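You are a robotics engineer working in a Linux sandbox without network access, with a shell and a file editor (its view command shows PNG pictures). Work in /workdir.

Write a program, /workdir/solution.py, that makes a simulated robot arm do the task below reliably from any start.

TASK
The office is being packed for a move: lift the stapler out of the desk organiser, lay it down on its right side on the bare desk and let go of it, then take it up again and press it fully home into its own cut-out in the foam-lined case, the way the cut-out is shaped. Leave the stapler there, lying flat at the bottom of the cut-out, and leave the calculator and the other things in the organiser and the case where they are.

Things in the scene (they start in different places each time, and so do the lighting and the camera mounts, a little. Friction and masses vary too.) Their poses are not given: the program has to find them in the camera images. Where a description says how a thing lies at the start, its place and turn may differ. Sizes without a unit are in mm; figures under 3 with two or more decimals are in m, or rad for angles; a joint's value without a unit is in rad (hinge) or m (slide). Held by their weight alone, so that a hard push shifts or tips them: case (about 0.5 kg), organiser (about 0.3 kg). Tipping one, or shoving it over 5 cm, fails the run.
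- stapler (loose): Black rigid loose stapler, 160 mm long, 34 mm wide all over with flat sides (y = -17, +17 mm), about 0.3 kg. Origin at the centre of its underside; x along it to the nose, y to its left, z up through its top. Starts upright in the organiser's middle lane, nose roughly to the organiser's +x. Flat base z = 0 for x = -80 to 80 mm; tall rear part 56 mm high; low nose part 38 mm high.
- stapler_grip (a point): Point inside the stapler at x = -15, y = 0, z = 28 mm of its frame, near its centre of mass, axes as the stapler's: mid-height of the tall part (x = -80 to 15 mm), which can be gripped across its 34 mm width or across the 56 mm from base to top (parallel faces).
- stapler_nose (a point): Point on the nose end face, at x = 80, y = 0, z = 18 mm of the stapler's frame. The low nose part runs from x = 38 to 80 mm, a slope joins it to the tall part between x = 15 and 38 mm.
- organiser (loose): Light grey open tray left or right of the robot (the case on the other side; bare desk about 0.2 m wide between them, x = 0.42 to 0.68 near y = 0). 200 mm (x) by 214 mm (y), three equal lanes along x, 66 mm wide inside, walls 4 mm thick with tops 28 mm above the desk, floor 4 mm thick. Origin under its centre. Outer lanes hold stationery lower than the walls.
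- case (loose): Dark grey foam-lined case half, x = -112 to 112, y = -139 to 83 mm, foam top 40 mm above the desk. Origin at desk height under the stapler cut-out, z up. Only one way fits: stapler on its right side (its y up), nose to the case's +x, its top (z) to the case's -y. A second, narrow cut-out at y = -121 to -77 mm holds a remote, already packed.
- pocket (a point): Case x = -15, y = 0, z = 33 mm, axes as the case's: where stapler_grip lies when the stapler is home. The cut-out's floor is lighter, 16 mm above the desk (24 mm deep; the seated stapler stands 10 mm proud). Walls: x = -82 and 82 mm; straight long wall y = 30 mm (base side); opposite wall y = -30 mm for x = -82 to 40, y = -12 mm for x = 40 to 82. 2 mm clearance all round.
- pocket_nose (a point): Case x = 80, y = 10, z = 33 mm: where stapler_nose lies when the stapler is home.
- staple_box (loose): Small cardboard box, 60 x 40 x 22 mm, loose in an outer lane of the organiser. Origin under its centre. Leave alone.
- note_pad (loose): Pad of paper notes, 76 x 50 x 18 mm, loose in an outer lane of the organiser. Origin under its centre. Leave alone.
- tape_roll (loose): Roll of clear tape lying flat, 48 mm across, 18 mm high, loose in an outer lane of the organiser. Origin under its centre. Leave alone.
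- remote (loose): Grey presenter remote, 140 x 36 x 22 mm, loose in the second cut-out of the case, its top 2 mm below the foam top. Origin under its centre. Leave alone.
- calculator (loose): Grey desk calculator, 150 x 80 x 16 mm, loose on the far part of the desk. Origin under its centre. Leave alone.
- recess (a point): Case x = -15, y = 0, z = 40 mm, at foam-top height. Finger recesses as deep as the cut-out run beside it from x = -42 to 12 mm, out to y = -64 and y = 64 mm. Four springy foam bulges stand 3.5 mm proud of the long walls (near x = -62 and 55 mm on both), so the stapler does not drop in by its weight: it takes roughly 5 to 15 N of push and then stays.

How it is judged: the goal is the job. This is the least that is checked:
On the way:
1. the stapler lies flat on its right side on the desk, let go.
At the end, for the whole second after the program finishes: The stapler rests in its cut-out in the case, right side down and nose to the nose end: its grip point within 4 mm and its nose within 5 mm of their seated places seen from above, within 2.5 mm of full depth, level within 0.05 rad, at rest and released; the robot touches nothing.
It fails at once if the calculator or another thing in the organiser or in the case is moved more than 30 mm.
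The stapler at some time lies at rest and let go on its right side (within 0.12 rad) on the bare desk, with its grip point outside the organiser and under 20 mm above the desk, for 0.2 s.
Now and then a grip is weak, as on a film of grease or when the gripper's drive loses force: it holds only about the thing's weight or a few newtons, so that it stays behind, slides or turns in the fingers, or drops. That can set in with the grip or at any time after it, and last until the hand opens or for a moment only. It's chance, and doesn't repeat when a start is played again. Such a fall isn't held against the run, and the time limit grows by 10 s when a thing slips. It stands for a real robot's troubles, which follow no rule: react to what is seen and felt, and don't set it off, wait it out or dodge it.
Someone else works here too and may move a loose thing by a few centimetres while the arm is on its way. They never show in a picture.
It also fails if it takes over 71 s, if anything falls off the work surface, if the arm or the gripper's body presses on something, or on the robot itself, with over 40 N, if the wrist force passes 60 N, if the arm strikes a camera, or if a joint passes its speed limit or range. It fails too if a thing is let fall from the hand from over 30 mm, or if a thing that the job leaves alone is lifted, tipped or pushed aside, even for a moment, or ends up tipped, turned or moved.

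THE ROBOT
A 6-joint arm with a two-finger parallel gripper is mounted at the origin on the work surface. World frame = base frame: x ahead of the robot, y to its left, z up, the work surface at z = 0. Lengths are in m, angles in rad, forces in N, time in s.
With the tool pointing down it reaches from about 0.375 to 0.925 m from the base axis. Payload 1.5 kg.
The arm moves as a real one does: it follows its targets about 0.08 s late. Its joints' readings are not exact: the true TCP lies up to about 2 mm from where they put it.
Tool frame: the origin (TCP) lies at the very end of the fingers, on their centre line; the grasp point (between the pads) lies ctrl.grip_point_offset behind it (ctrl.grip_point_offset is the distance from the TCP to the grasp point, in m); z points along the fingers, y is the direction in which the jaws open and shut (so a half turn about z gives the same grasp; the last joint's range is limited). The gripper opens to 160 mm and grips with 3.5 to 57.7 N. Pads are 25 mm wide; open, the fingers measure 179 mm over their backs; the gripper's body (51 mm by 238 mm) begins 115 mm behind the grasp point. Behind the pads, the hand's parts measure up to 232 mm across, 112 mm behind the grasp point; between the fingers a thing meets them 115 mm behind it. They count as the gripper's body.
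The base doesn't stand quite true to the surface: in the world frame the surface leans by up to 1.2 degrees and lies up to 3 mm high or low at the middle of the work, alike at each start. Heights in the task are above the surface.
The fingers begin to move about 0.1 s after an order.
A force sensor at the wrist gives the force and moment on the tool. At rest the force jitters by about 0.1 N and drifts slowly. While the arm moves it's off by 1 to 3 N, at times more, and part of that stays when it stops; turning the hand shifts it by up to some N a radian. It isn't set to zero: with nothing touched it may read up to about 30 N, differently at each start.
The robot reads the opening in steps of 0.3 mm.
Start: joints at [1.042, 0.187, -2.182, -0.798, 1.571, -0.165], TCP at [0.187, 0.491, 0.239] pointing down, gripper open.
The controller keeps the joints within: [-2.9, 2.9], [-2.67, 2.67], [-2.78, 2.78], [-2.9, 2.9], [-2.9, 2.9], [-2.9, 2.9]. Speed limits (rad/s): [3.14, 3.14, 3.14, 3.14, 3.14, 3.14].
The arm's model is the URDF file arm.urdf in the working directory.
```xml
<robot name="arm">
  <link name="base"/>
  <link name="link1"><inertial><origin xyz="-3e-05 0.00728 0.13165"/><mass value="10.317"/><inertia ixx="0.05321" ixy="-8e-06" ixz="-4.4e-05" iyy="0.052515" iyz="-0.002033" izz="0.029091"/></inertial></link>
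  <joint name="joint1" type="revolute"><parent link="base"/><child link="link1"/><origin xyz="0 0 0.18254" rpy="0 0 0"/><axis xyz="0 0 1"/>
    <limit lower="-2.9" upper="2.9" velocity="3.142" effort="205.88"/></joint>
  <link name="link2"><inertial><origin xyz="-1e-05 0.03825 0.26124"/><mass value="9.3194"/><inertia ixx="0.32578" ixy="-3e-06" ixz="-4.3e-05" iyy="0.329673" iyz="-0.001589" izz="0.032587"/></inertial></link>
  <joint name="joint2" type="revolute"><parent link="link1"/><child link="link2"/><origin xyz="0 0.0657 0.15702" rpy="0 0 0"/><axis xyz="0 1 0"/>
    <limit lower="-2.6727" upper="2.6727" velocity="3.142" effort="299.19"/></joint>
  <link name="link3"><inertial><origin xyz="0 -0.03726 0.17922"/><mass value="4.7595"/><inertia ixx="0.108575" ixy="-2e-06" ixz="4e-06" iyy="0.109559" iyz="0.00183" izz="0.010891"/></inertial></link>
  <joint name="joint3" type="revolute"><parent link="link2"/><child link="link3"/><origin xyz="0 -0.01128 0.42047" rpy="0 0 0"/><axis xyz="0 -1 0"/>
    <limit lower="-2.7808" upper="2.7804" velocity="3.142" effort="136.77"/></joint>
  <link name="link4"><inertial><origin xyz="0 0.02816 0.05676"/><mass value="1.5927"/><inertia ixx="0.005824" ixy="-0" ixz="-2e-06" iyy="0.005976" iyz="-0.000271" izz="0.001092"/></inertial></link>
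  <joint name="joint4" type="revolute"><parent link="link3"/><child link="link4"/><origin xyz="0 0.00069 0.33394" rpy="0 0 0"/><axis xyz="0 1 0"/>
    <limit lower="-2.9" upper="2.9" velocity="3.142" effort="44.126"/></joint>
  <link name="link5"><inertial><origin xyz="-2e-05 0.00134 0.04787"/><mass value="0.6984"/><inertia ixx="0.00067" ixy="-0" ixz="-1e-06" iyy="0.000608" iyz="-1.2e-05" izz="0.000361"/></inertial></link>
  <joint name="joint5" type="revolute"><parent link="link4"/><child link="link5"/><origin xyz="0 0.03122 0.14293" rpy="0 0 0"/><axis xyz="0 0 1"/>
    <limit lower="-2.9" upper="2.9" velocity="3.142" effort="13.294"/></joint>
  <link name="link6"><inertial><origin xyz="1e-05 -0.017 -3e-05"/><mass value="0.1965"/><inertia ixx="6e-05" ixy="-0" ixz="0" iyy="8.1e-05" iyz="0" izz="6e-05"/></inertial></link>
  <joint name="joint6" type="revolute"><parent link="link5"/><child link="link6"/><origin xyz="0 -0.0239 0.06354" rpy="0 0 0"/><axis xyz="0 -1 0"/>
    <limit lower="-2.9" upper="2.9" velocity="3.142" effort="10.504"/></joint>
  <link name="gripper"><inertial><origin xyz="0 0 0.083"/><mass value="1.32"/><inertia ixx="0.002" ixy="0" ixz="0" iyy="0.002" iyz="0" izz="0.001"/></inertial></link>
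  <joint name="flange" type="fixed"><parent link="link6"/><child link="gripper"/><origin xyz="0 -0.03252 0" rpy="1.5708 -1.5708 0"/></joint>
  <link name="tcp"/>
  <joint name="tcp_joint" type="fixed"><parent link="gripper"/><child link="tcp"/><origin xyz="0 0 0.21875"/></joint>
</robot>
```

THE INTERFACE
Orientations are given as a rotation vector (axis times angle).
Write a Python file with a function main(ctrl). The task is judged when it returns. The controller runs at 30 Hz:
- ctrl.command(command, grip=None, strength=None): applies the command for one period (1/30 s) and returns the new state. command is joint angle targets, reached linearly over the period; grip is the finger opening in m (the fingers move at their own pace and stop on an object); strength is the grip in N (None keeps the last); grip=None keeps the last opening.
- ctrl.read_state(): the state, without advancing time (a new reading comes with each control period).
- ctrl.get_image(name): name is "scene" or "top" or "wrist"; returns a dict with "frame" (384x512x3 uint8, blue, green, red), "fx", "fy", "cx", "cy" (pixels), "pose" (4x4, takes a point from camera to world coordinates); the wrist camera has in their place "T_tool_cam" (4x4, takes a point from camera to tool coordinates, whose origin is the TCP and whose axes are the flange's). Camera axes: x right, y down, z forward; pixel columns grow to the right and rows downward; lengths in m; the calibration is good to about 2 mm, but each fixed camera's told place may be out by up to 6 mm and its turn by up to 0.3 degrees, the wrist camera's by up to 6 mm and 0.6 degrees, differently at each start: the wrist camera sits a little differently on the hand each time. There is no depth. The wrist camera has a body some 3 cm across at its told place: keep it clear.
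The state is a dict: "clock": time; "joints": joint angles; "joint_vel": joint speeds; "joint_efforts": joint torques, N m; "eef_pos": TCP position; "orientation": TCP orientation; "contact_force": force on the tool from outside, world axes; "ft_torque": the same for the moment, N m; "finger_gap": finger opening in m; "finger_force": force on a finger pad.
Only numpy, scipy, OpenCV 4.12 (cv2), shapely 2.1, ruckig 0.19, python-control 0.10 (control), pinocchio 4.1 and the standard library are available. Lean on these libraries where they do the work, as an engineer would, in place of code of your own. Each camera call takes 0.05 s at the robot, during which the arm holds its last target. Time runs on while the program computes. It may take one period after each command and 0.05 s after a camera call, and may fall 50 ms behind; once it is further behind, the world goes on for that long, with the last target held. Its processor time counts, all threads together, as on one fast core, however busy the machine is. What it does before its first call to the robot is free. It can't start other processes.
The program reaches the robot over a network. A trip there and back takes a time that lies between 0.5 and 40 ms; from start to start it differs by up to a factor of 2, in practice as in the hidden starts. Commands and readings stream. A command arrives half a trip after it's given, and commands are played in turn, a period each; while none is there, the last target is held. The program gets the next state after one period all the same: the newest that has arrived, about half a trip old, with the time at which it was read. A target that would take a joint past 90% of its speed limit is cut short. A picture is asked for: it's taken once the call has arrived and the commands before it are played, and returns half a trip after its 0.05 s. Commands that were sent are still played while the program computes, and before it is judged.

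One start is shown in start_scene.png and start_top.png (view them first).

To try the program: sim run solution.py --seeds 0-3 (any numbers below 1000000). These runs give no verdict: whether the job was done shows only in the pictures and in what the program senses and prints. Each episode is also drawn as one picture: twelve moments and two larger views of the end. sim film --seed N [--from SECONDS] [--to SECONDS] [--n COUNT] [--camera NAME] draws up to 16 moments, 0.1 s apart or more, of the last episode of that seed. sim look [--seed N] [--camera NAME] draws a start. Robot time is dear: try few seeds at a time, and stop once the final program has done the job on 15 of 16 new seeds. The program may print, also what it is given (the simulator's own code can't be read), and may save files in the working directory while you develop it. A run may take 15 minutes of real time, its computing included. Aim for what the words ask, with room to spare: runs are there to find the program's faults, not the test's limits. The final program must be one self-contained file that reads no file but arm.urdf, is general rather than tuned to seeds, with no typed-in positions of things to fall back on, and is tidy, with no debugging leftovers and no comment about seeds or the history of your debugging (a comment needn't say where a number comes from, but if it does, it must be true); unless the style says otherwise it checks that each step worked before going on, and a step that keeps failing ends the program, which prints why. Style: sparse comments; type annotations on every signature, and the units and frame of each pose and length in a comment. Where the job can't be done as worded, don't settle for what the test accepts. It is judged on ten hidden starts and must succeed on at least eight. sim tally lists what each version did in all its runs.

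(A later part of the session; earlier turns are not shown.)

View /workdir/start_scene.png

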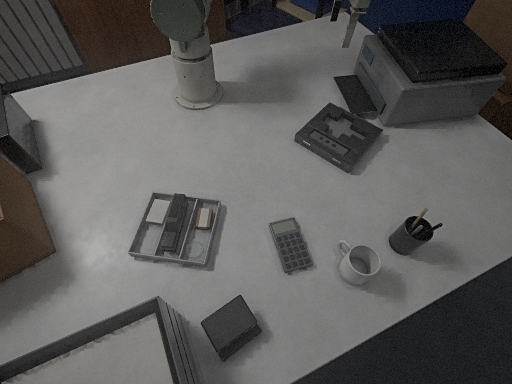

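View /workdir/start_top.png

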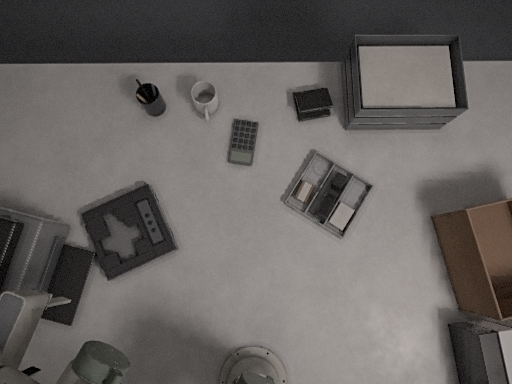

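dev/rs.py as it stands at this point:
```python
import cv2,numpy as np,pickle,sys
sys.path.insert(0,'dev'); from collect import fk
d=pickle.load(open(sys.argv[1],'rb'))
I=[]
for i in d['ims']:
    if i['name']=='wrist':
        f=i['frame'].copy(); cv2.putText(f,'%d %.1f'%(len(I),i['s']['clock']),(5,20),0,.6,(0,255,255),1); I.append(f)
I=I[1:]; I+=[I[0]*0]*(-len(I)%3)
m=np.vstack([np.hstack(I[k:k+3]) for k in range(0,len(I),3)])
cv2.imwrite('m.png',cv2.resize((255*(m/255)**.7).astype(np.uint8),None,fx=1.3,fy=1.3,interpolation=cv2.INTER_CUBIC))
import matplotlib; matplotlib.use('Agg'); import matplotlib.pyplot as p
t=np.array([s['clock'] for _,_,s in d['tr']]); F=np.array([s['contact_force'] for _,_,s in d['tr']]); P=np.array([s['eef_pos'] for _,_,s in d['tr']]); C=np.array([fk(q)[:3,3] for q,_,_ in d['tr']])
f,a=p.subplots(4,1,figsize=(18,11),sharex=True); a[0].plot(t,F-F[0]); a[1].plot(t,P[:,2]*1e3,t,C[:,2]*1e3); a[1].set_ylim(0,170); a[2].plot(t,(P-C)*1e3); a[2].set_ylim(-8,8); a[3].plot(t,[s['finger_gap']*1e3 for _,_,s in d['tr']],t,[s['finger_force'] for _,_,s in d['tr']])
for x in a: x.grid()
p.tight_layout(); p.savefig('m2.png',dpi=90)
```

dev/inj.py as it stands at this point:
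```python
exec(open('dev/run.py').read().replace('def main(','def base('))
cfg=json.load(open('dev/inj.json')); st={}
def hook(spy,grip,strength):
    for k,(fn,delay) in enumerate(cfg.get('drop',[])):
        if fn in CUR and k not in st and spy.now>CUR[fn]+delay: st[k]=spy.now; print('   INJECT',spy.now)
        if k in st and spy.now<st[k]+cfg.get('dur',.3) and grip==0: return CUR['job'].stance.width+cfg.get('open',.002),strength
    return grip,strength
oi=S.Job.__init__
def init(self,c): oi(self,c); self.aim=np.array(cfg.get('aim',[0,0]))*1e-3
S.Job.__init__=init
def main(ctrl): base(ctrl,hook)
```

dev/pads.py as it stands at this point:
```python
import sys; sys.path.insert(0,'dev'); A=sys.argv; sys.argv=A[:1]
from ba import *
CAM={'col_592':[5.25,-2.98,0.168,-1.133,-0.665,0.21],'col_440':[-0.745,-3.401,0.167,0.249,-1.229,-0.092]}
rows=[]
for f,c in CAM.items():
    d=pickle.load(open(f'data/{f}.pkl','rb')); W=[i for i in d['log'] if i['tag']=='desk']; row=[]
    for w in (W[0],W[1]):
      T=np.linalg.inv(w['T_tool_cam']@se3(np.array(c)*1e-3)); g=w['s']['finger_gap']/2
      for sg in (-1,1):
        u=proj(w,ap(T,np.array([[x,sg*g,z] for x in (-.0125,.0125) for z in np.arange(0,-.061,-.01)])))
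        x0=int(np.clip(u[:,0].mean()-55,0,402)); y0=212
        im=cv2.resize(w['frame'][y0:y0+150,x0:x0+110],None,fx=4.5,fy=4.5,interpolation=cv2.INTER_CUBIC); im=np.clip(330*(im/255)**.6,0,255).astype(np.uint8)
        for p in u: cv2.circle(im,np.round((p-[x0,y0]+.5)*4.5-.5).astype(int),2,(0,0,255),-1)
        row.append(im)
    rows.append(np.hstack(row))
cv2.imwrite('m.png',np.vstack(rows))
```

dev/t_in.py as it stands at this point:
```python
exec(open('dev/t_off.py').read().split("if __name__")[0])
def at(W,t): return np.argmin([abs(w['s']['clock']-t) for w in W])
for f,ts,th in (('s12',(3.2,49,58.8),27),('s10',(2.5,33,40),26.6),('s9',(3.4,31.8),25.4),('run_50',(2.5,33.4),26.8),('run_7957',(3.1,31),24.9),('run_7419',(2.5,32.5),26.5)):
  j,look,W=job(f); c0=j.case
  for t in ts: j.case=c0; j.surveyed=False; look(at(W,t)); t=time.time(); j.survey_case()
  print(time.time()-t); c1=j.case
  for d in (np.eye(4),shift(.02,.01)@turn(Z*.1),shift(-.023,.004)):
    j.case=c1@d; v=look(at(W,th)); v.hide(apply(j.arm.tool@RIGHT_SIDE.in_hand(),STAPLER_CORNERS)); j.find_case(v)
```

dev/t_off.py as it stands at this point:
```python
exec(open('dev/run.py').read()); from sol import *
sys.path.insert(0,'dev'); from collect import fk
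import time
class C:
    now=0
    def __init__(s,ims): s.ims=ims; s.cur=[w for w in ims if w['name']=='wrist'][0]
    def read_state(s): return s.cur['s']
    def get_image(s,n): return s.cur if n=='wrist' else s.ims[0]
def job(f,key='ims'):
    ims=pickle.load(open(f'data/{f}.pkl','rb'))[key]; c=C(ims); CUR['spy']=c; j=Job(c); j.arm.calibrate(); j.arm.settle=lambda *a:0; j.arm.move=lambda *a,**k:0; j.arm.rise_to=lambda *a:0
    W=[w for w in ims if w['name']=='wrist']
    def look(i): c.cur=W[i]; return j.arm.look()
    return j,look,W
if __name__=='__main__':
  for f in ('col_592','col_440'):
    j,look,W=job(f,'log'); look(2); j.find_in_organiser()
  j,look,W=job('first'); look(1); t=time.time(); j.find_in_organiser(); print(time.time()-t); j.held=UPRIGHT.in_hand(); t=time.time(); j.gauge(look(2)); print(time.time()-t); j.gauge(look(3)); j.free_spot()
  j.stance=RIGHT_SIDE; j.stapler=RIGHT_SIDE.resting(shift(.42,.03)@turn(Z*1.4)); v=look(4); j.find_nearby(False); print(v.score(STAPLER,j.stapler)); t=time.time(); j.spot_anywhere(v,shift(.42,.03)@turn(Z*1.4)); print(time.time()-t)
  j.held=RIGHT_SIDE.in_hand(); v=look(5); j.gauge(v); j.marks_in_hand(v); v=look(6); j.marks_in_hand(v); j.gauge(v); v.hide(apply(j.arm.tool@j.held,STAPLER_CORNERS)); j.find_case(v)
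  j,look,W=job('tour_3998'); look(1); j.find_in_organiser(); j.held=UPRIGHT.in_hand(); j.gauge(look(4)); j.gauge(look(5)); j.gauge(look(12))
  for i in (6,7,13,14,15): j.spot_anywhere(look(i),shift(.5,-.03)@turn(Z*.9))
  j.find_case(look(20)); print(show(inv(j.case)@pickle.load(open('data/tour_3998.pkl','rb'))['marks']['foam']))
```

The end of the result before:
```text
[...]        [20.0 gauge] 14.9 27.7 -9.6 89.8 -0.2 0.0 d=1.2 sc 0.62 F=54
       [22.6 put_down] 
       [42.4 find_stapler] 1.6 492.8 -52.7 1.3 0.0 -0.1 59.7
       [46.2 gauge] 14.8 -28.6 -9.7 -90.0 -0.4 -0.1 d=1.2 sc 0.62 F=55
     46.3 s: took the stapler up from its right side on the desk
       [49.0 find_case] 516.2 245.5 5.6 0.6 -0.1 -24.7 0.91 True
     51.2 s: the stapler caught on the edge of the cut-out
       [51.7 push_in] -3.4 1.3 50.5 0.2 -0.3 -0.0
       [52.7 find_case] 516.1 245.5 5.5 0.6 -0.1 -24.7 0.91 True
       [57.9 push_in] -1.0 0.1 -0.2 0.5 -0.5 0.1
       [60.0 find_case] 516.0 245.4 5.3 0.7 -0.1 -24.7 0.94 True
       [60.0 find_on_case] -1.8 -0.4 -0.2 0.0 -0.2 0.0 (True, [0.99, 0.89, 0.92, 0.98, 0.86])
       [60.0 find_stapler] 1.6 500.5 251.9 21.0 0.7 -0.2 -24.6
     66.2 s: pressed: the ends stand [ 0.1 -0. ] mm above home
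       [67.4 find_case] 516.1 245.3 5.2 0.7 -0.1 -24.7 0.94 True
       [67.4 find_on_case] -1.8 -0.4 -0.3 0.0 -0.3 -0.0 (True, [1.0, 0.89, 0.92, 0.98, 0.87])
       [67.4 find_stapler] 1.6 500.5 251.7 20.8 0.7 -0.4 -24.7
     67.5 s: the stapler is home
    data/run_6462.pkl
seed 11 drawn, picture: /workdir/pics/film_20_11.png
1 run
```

```bash
cd /workdir; sim film --seed 11 --from 21 --to 42 --n 16; python3 dev/rs.py data/run_6462.pkl
```

View /workdir/pics/part_2_11.png

View /workdir/m2.png

```text
picture: /workdir/pics/part_2_11.png
```

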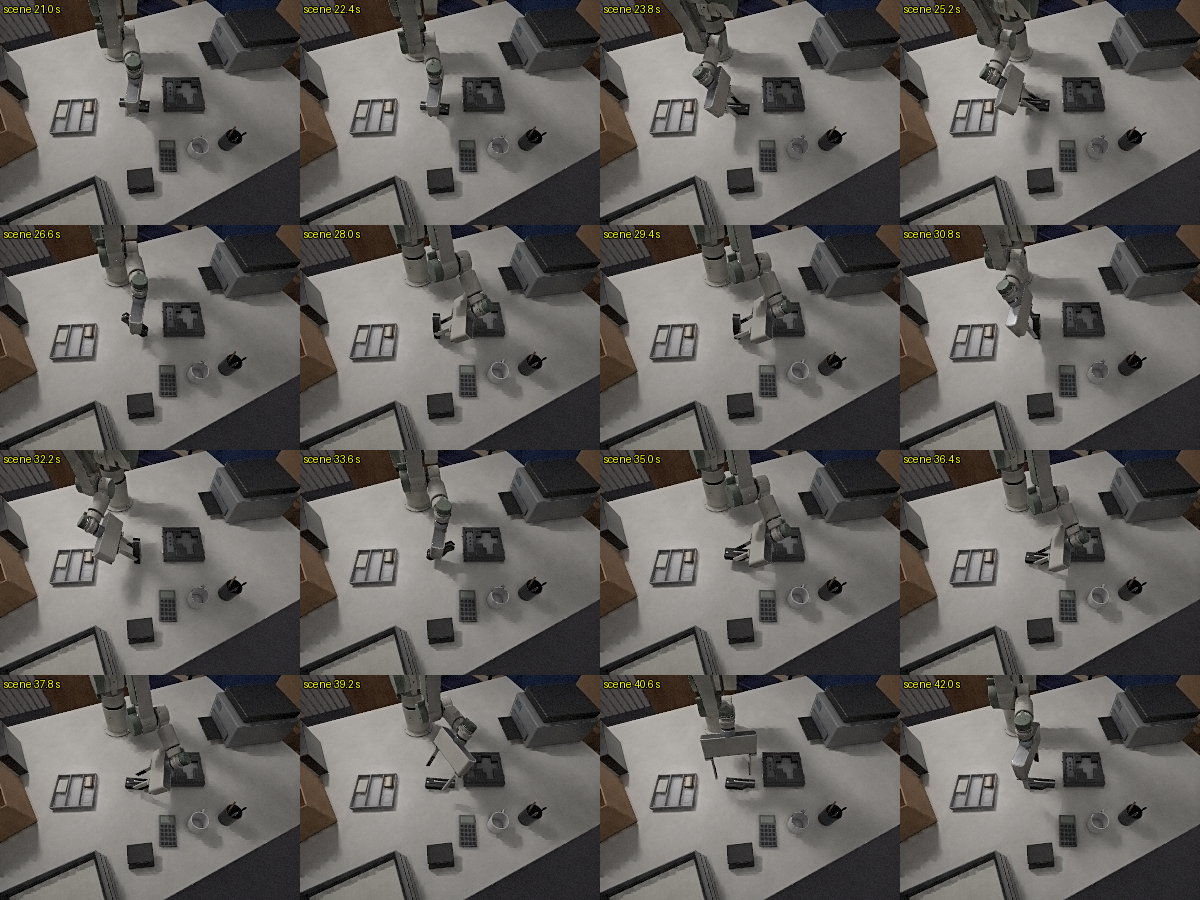

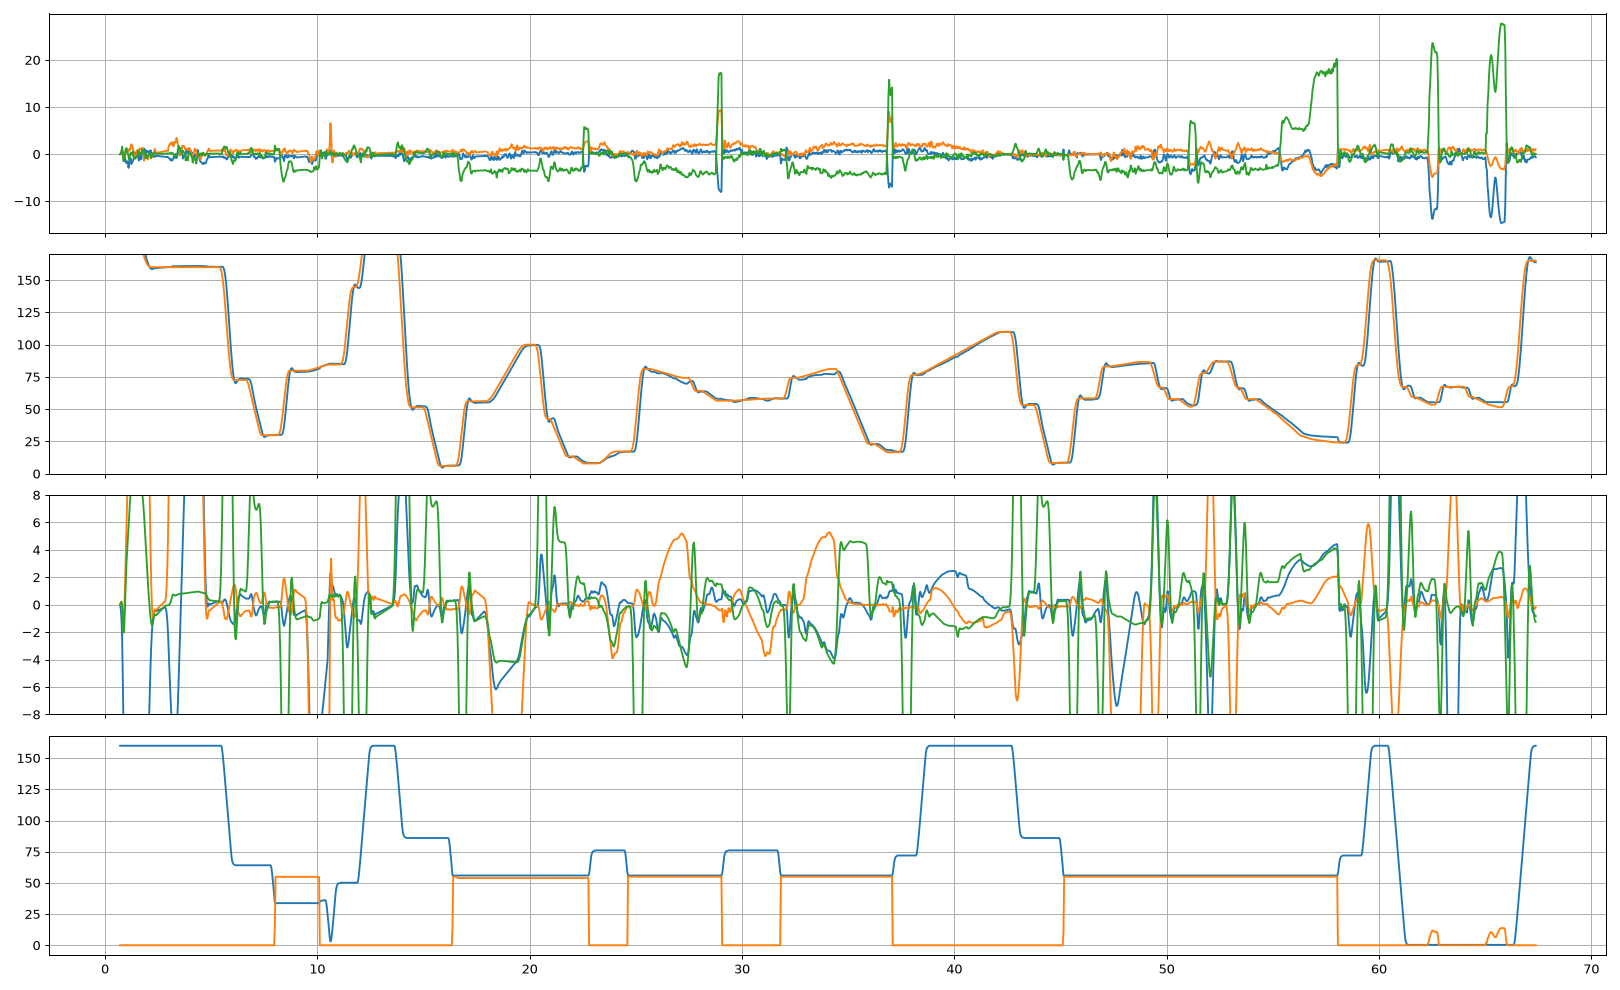

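```bash
cd /workdir; F='pick\]\|insert\]\|lay_down\]\|calibrate\]\|marks_in\|find_case\|free_spot'
echo '{"drop":[["lay_down",0.6],["push_in",0.0]],"dur":0.2}' > dev/inj.json; sim run dev/inj.py --seeds 13 | grep -v "$F"
echo '{"drop":[["lay_down",3.3],["insert",1.7]],"dur":0.2}' > dev/inj.json; sim run dev/inj.py --seeds 14 | grep -v "$F"
echo '{"drop":[["lay_down",0.75],["push_in",0.7]],"dur":0.2}' > dev/inj.json; sim run dev/inj.py --seeds 15 | grep -v "$F"
```

```text
seed 13: ran (67.36 s, 4.67 s of it while the program computed)
  peaks (forces smoothed over 0.04 s; joint_speed as a share of its limit): {'wrist_N': 19.57, 'joint_speed': 0.51}
  printed:
       [5.7 spot_in_lane] 537.8 312.2 9.7 0.6 0.0 -22.3 | 0.74 | org 528.5 319.8 6.3 1.0 -0.2 -18.9
       [5.7 find_stapler] 0.0 523.9 317.9 9.8 0.6 0.0 -22.3
       [9.7 gauge] 14.4 -0.2 30.7 179.9 -0.3 0.1 d=1.0 sc 0.60 F=55
       INJECT 10.3417
     10.7 s: the stapler slipped out of the fingers
       [13.0 spot_anywhere] 1.6 517.1 237.7 32.6 0.3 -0.2 -13.6 0.83
       [13.0 find_stapler] 1.6 517.1 237.7 32.6 0.3 -0.2 -13.6
       [20.6 gauge] 15.2 -28.3 -10.4 -90.0 0.1 -0.0 d=0.7 sc 0.58 F=55
       [23.1 put_down] 
       [25.1 find_stapler] 1.6 460.0 0.2 1.2 0.5 0.1 60.2
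       [29.1 gauge] 14.9 -28.7 -10.6 -89.8 0.1 0.0 d=1.0 sc 0.57 F=55
     29.1 s: took the stapler up from its right side on the desk
       INJECT 31.5167
     31.9 s: the stapler slipped out of the fingers
       [34.0 find_on_case] 23.0 3.7 12.0 -0.0 0.6 2.8 (True, [0.81, 0.85, 0.85, 0.83, 0.76])
       [34.0 find_stapler] 1.6 417.7 -246.7 26.0 0.7 -0.0 -9.9
     37.4 s: the fingers have no firm hold
       [39.3 find_on_case] 23.9 8.7 12.0 -0.0 -0.9 3.1 (True, [0.88, 0.9, 0.84, 0.89, 0.82])
       [39.3 find_stapler] 1.6 419.5 -242.2 25.8 0.7 -1.6 -9.6
     42.7 s: the fingers have no firm hold
       [44.6 find_on_case] 23.1 15.0 11.4 -0.0 -0.7 6.1 (True, [0.91, 0.93, 0.87, 0.95, 0.81])
       [44.6 find_stapler] 1.6 420.1 -236.5 25.3 0.7 -1.4 -6.6
     47.9 s: the fingers have no firm hold
       [49.9 find_on_case] 16.8 16.3 -2.5 -0.1 1.4 6.5 (True, [0.93, 0.94, 0.86, 0.96, 0.8])
       [49.9 find_stapler] 1.6 415.3 -231.0 11.9 0.7 0.6 -6.1
     51.2 s: the stapler is no longer where it was seen
       [53.0 find_on_case] 16.8 16.1 -2.5 -0.1 1.4 6.5 (True, [0.91, 0.92, 0.7, 0.91, 0.79])
       [53.0 find_stapler] 1.6 415.6 -231.4 12.2 0.7 0.7 -6.1
     54.4 s: the stapler is no longer where it was seen
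       [56.3 find_on_case] 23.0 15.1 11.3 -0.0 -0.9 6.0 (True, [0.92, 0.95, 0.87, 0.97, 0.82])
       [56.3 find_stapler] 1.6 420.5 -233.6 25.5 0.7 -1.7 -6.6
     59.6 s: the fingers have no firm hold
       [61.5 find_on_case] 23.2 15.1 11.6 -0.0 -1.0 6.1 (True, [0.9, 0.93, 0.83, 0.95, 0.78])
       [61.5 find_stapler] 1.6 420.9 -230.6 25.5 0.7 -1.7 -6.4
     65.0 s: the fingers have no firm hold
    stopped: too many setbacks
    data/run_4595.pkl
seed 13 drawn, picture: /workdir/pics/film_21_13.png
1 run
seed 14: ran (26.46 s, 2.76 s of it while the program computed)
  peaks (forces smoothed over 0.04 s; joint_speed as a share of its limit): {'wrist_N': 21.47, 'joint_speed': 0.51}
  printed:
       [5.7 spot_in_lane] 514.8 185.3 8.3 0.4 -0.3 19.3 | 0.63 | org 514.8 181.4 3.6 0.3 -0.5 18.2
       [5.7 find_stapler] 0.0 500.6 180.3 8.2 0.4 -0.3 19.3
       [9.8 gauge] 26.6 0.2 15.5 -179.9 22.2 0.5 d=46.1 sc 0.43 F=55
       [11.5 put_down] 
     11.5 s: the stapler shifted in the fingers as it was lifted
       [13.8 spot_in_lane] 503.2 181.8 8.1 0.4 -0.3 19.8 | 0.65 | org 515.1 181.6 4.0 0.4 -0.4 18.2
       [13.8 find_stapler] 0.0 489.0 176.7 8.0 0.4 -0.3 19.8
       [17.9 gauge] 14.6 -0.2 30.9 180.0 -0.4 -0.0 d=0.8 sc 0.39 F=55
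       [20.4 gauge] 14.5 -0.1 30.3 179.9 -0.9 0.1 d=1.3 sc 0.44 F=55
       INJECT 21.175
     21.7 s: the stapler slipped out of the fingers
       [24.4 spot_anywhere] -1.6 339.9 -100.6 -0.0 -0.7 -0.3 110.9 0.90
       [24.4 find_stapler] -1.6 339.9 -100.6 -0.0 -0.7 -0.3 110.9
    stopped: cannot reach [ 0.364 -0.097  0.107]
    data/run_774.pkl
seed 14 drawn, picture: /workdir/pics/film_22_14.png
1 run
seed 15: stopped at 71.00 s: out of time (71.0 s, 11.82 s of it while the program computed)
  peaks (forces smoothed over 0.04 s; joint_speed as a share of its limit): {'wrist_N': 50.16, 'joint_speed': 0.48}
  printed:
       [4.9 spot_in_lane] 489.9 -367.6 1.3 1.1 0.0 -22.6 | 0.59 | org 478.1 -367.3 -3.6 1.0 0.1 -23.1
       [4.9 find_stapler] 0.0 476.1 -361.9 1.4 1.1 0.0 -22.6
       [9.0 gauge] 13.9 0.1 31.7 180.0 -0.6 -0.1 d=1.9 sc 0.44 F=55
       INJECT 9.725
     10.2 s: the stapler slipped out of the fingers
       [12.4 spot_anywhere] 0.0 488.7 -196.3 20.5 -1.3 0.5 0.4 0.59
       [12.4 find_stapler] 0.0 488.7 -196.3 20.5 -1.3 0.5 0.4
       [20.2 gauge] 12.5 -0.5 30.4 179.6 -1.3 0.1 d=3.6 sc 0.22 F=55
       [21.7 put_down] 
       [24.9 spot_anywhere] 0.0 465.1 -4.6 32.4 3.5 21.4 62.2 0.50
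       [24.9 find_stapler] 0.0 465.1 -4.6 32.4 3.5 21.4 62.2
     29.4 s: the fingers have no firm hold
       [31.7 spot_anywhere] 0.0 464.9 -5.5 38.3 3.3 13.3 61.3 0.56
       [31.7 find_stapler] 0.0 464.9 -5.5 38.3 3.3 13.3 61.3
     36.2 s: the fingers have no firm hold
       [38.4 spot_anywhere] 0.0 465.0 -5.3 37.3 3.3 12.7 61.3 0.54
       [38.4 find_stapler] 0.0 465.0 -5.3 37.3 3.3 12.7 61.3
     42.9 s: the fingers have no firm hold
       [45.2 spot_anywhere] 0.0 465.3 -3.1 28.3 4.9 5.9 61.1 0.57
       [45.2 find_stapler] 0.0 465.3 -3.1 28.3 4.9 5.9 61.1
     49.6 s: the fingers have no firm hold
       [51.9 spot_anywhere] 0.0 464.8 -5.2 37.8 3.5 13.2 61.2 0.55
       [51.9 find_stapler] 0.0 464.8 -5.2 37.8 3.5 13.2 61.2
     56.5 s: the fingers have no firm hold
       [58.7 spot_anywhere] 0.0 465.0 -5.4 38.1 3.4 13.1 61.4 0.53
       [58.7 find_stapler] 0.0 465.0 -5.4 38.1 3.4 13.1 61.4
     63.3 s: the fingers have no firm hold
       [65.6 spot_anywhere] 0.0 465.4 -2.9 27.5 5.1 5.2 61.1 0.56
       [65.6 find_stapler] 0.0 465.4 -2.9 27.5 5.1 5.2 61.1
     70.1 s: the fingers have no firm hold
    data/run_6967.pkl
seed 15 drawn, picture: /workdir/pics/film_23_15.png
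1 run
```

```bash
cd /workdir; cp data/run_4595.pkl data/s13.pkl; cp data/run_774.pkl data/s14.pkl; cp data/run_6967.pkl data/s15.pkl; python3 - <<'E'
import cv2,numpy as np,pickle
I=[]
for f,ts in (('s13',(13,34,35.7,39.3)),('s14',(5.7,9.8,17.9,24.4)),('s15',(12.4,20.2,23.5,24.9))):
    W=[w for w in pickle.load(open(f'data/{f}.pkl','rb'))['ims'] if w['name']=='wrist']
    for t in ts:
        w=min(W,key=lambda w:abs(w['s']['clock']-t)); im=w['frame'].copy(); cv2.putText(im,'%s %.1f'%(f,w['s']['clock']),(5,20),0,.6,(0,255,255),1); I.append(im)
m=np.vstack([np.hstack(I[k:k+4]) for k in range(0,len(I),4)])
cv2.imwrite('m.png',(255*(m/255)**.7).astype(np.uint8))
for f,a,b in (('s14',7.5,11.6),('s13',36.5,37.5)):
  print([(round(s['clock'],2),round(s['finger_gap']*1e3,1),round(s['finger_force']),round(s['contact_force'][2],1).item()) for _,_,s in pickle.load(open(f'data/{f}.pkl','rb'))['tr'] if a<s['clock']<b][::3])
E
sim film --seed 14 --from 20.8 --to 22.3 --n 12
```

View /workdir/m.png

```text
[(7.51, 64.1, 0, -2.6), (7.61, 64.1, 0, -1.9), (7.71, 64.1, 0, -2.7), (7.81, 64.1, 0, -2.9), (7.91, 64.1, 0, -2.3), (8.01, 64.1, 0, -2.0), (8.11, 64.1, 0, -2.6), (8.21, 64.1, 0, -3.5), (8.31, 64.1, 0, -3.0), (8.41, 64.1, 0, -2.6), (8.51, 64.1, 0, -2.4), (8.61, 61.7, 0, -2.6), (8.71, 45.4, 0, -2.5), (8.81, 33.8, 55, -2.8), (8.91, 33.8, 55, -2.7), (9.01, 33.8, 55, -4.1), (9.11, 33.8, 55, -7.4), (9.21, 33.8, 55, -7.7), (9.31, 33.8, 55, -5.9), (9.41, 33.8, 55, -4.7), (9.51, 33.8, 55, -3.6), (9.61, 33.8, 55, -5.3), (9.71, 33.8, 55, -5.8), (9.81, 33.8, 55, -5.8), (10.1, 33.8, 55, -5.6), (10.2, 33.8, 55, -5.3), (10.3, 33.8, 55, -5.9), (10.4, 33.8, 55, -5.2), (10.5, 33.8, 55, -5.2), (10.6, 33.8, 55, -5.5), (10.7, 33.8, 55, -4.9), (10.8, 33.8, 55, -5.5), (10.9, 33.8, 55, -5.4), (11.0, 33.8, 55, 14.2), (11.1, 33.8, 55, 10.8), (11.2, 33.8, 55, 10.0), (11.3, 33.8, 55, 14.2), (11.4, 33.8, 55, 15.2), (11.5, 33.8, 55, -5.0)]
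[(36.53, 96.2, 0, 5.6), (36.63, 96.2, 0, 6.0), (36.73, 96.2, 0, 5.2), (36.83, 96.2, 0, 6.3), (36.93, 96.2, 0, 5.8), (37.03, 96.2, 0, 5.9), (37.13, 87.6, 0, 5.9), (37.23, 69.2, 1, 7.5), (37.33, 63.1, 55, 9.2), (37.43, 63.1, 55, 9.2)]
picture: /workdir/pics/part_3_14.png
```

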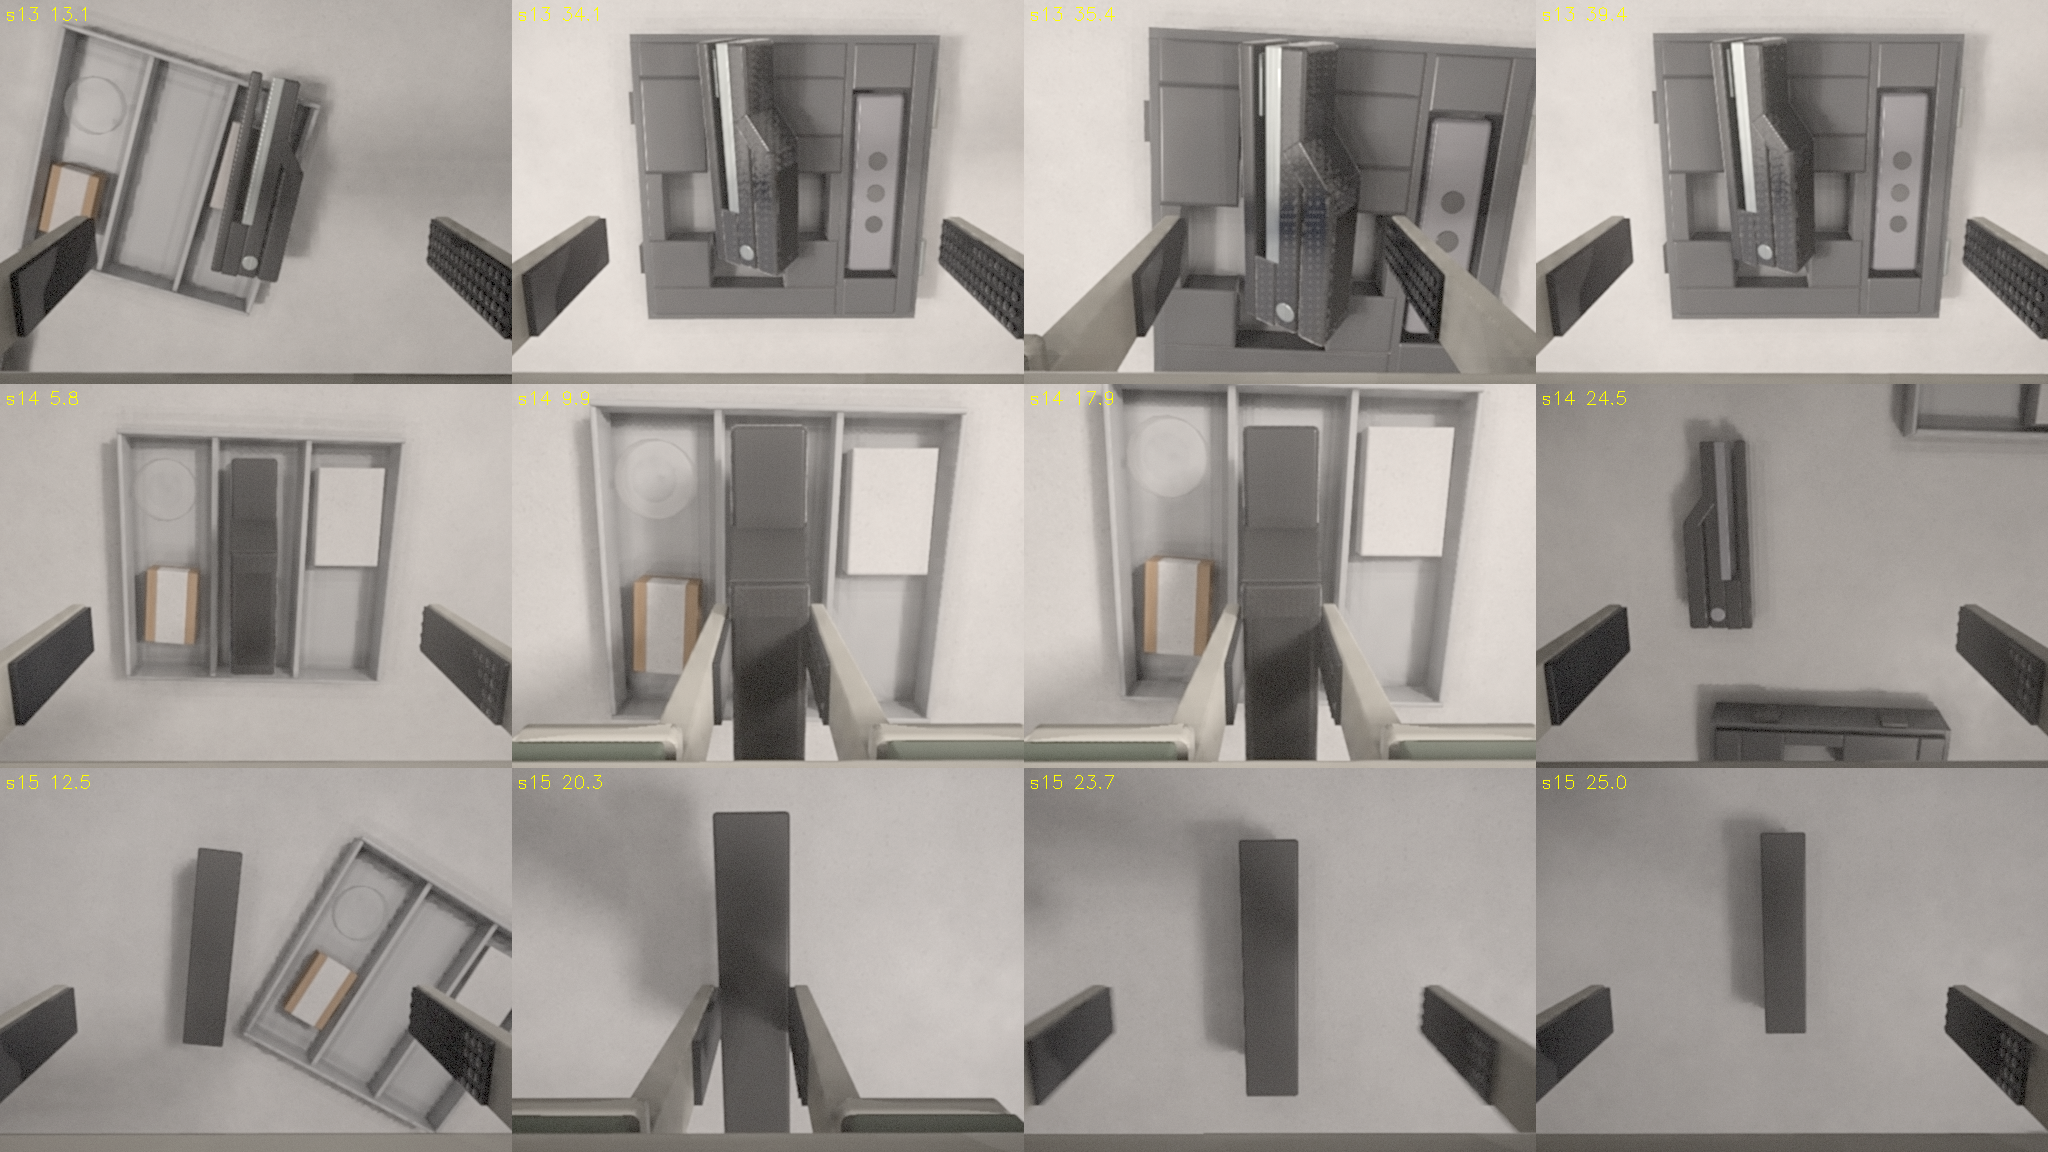

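```bash
cd /workdir; cat > dev/t_g.py <<'E'
exec(open('dev/t_off.py').read().split("if __name__")[0])
import glob,io,contextlib
for f in sorted(glob.glob('data/run_*.pkl')):
  with contextlib.redirect_stdout(io.StringIO()): j,look,W=job(f[5:-4])
  o=[]
  for i,w in enumerate(W):
    g=w['s']['finger_gap']
    if w['s']['finger_force']<20 or w['s']['clock']>24: continue
    st=UPRIGHT if g<.04 else RIGHT_SIDE; v=look(i); tool=j.arm.tool; r=[]
    for d in (np.eye(4),shift(z=-.008),shift(z=-.016),turn(Y*.14)):
        n=v.refine(STAPLER,tool@d@st.in_hand(),tool,slack(2,.7,1.5,.3,1,.4)); r.append('%.2f/%.0f'%(n.support,displacement(n.pose,tool@st.in_hand())*1e3))
    o.append(('U ' if st is UPRIGHT else 'R ')+' '.join(r))
  print(f[9:-4],' | '.join(o[:4]))
E
python3 dev/t_g.py
```

```text
1242 U 0.78/1 0.81/8 0.54/12 0.65/14 | U 0.92/1 0.93/3 0.51/15 0.69/11 | R 1.00/1 0.95/1 0.36/16 0.58/7 | R 1.00/1 0.96/1 0.36/16 0.57/7
3998 U 0.90/1 0.73/6 0.62/22 0.81/16 | U 0.91/1 0.91/3 0.48/15 0.64/11
4595 U 0.92/1 0.87/6 0.67/24 0.79/16 | R 0.94/1 0.95/1 0.51/14 0.65/6
50 U 0.77/1 0.69/11 0.63/12 0.61/16 | U 0.87/1 0.72/13 0.68/12 0.70/16 | R 0.87/1 0.72/3 0.50/17 0.56/7 | R 0.87/1 0.72/3 0.50/17 0.54/7
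565 U 0.85/0 0.71/9 0.64/11 0.70/13 | U 0.98/1 0.97/2 0.52/15 0.69/11 | R 0.96/1 0.96/1 0.39/18 0.59/8 | R 0.95/1 0.97/1 0.40/18 0.59/8
6391 U 1.00/1 1.00/3 0.60/16 0.82/15 | U 1.00/1 1.00/3 0.53/15 0.74/15 | R 0.81/1 0.76/3 0.50/17 0.58/11 | R 0.81/1 0.75/3 0.50/17 0.58/11
6462 U 0.97/1 0.94/1 0.53/16 0.74/15 | R 0.33/2 0.28/7 0.20/14 0.25/17 | R 0.34/1 0.30/9 0.17/14 0.35/14
6967 U 0.83/2 0.76/2 0.46/22 0.65/12 | U 0.43/4 0.40/5 0.32/16 0.32/15
7419 U 1.00/1 0.99/2 0.61/23 0.79/12 | U 0.99/1 1.00/2 0.60/24 0.81/10 | R 0.93/1 0.67/4 0.43/14 0.60/6 | R 0.91/1 0.67/4 0.44/18 0.60/7
774 U 0.70/2 0.58/12 0.42/21 0.60/14 | U 0.76/1 0.59/9 0.35/20 0.69/16 | U 0.79/2 0.67/11 0.40/15 0.60/14
7957 U 1.00/1 0.97/2 0.48/15 0.71/13 | U 0.81/1 0.77/4 0.47/12 0.62/13 | R 0.79/1 0.72/5 0.53/14 0.63/9 | R 0.79/1 0.72/5 0.52/14 0.62/9
8147 U 0.90/1 0.90/4 0.46/17 0.71/14 | U 0.86/1 0.70/11 0.69/12 0.63/11
8703 U 0.96/1 0.82/2 0.53/17 0.78/15 | U 0.97/1 0.98/3 0.52/17 0.75/16 | R 0.83/1 0.75/2 0.48/17 0.47/12 | R 0.83/1 0.73/2 0.47/17 0.49/12
9905 U 0.99/1 0.75/13 0.74/15 0.80/12 | U 0.86/1 0.86/3 0.52/15 0.66/14 | R 0.84/2 0.67/5 0.40/17 0.63/14 | R 0.85/2 0.64/5 0.40/17 0.62/14
9920 U 0.73/2 0.58/6 0.51/21 0.59/14 | U 0.83/1 0.74/13 0.52/21 0.66/15 | R 0.96/2 0.83/2 0.40/16 0.63/6 | R 0.96/1 0.82/2 0.42/14 0.63/6
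```

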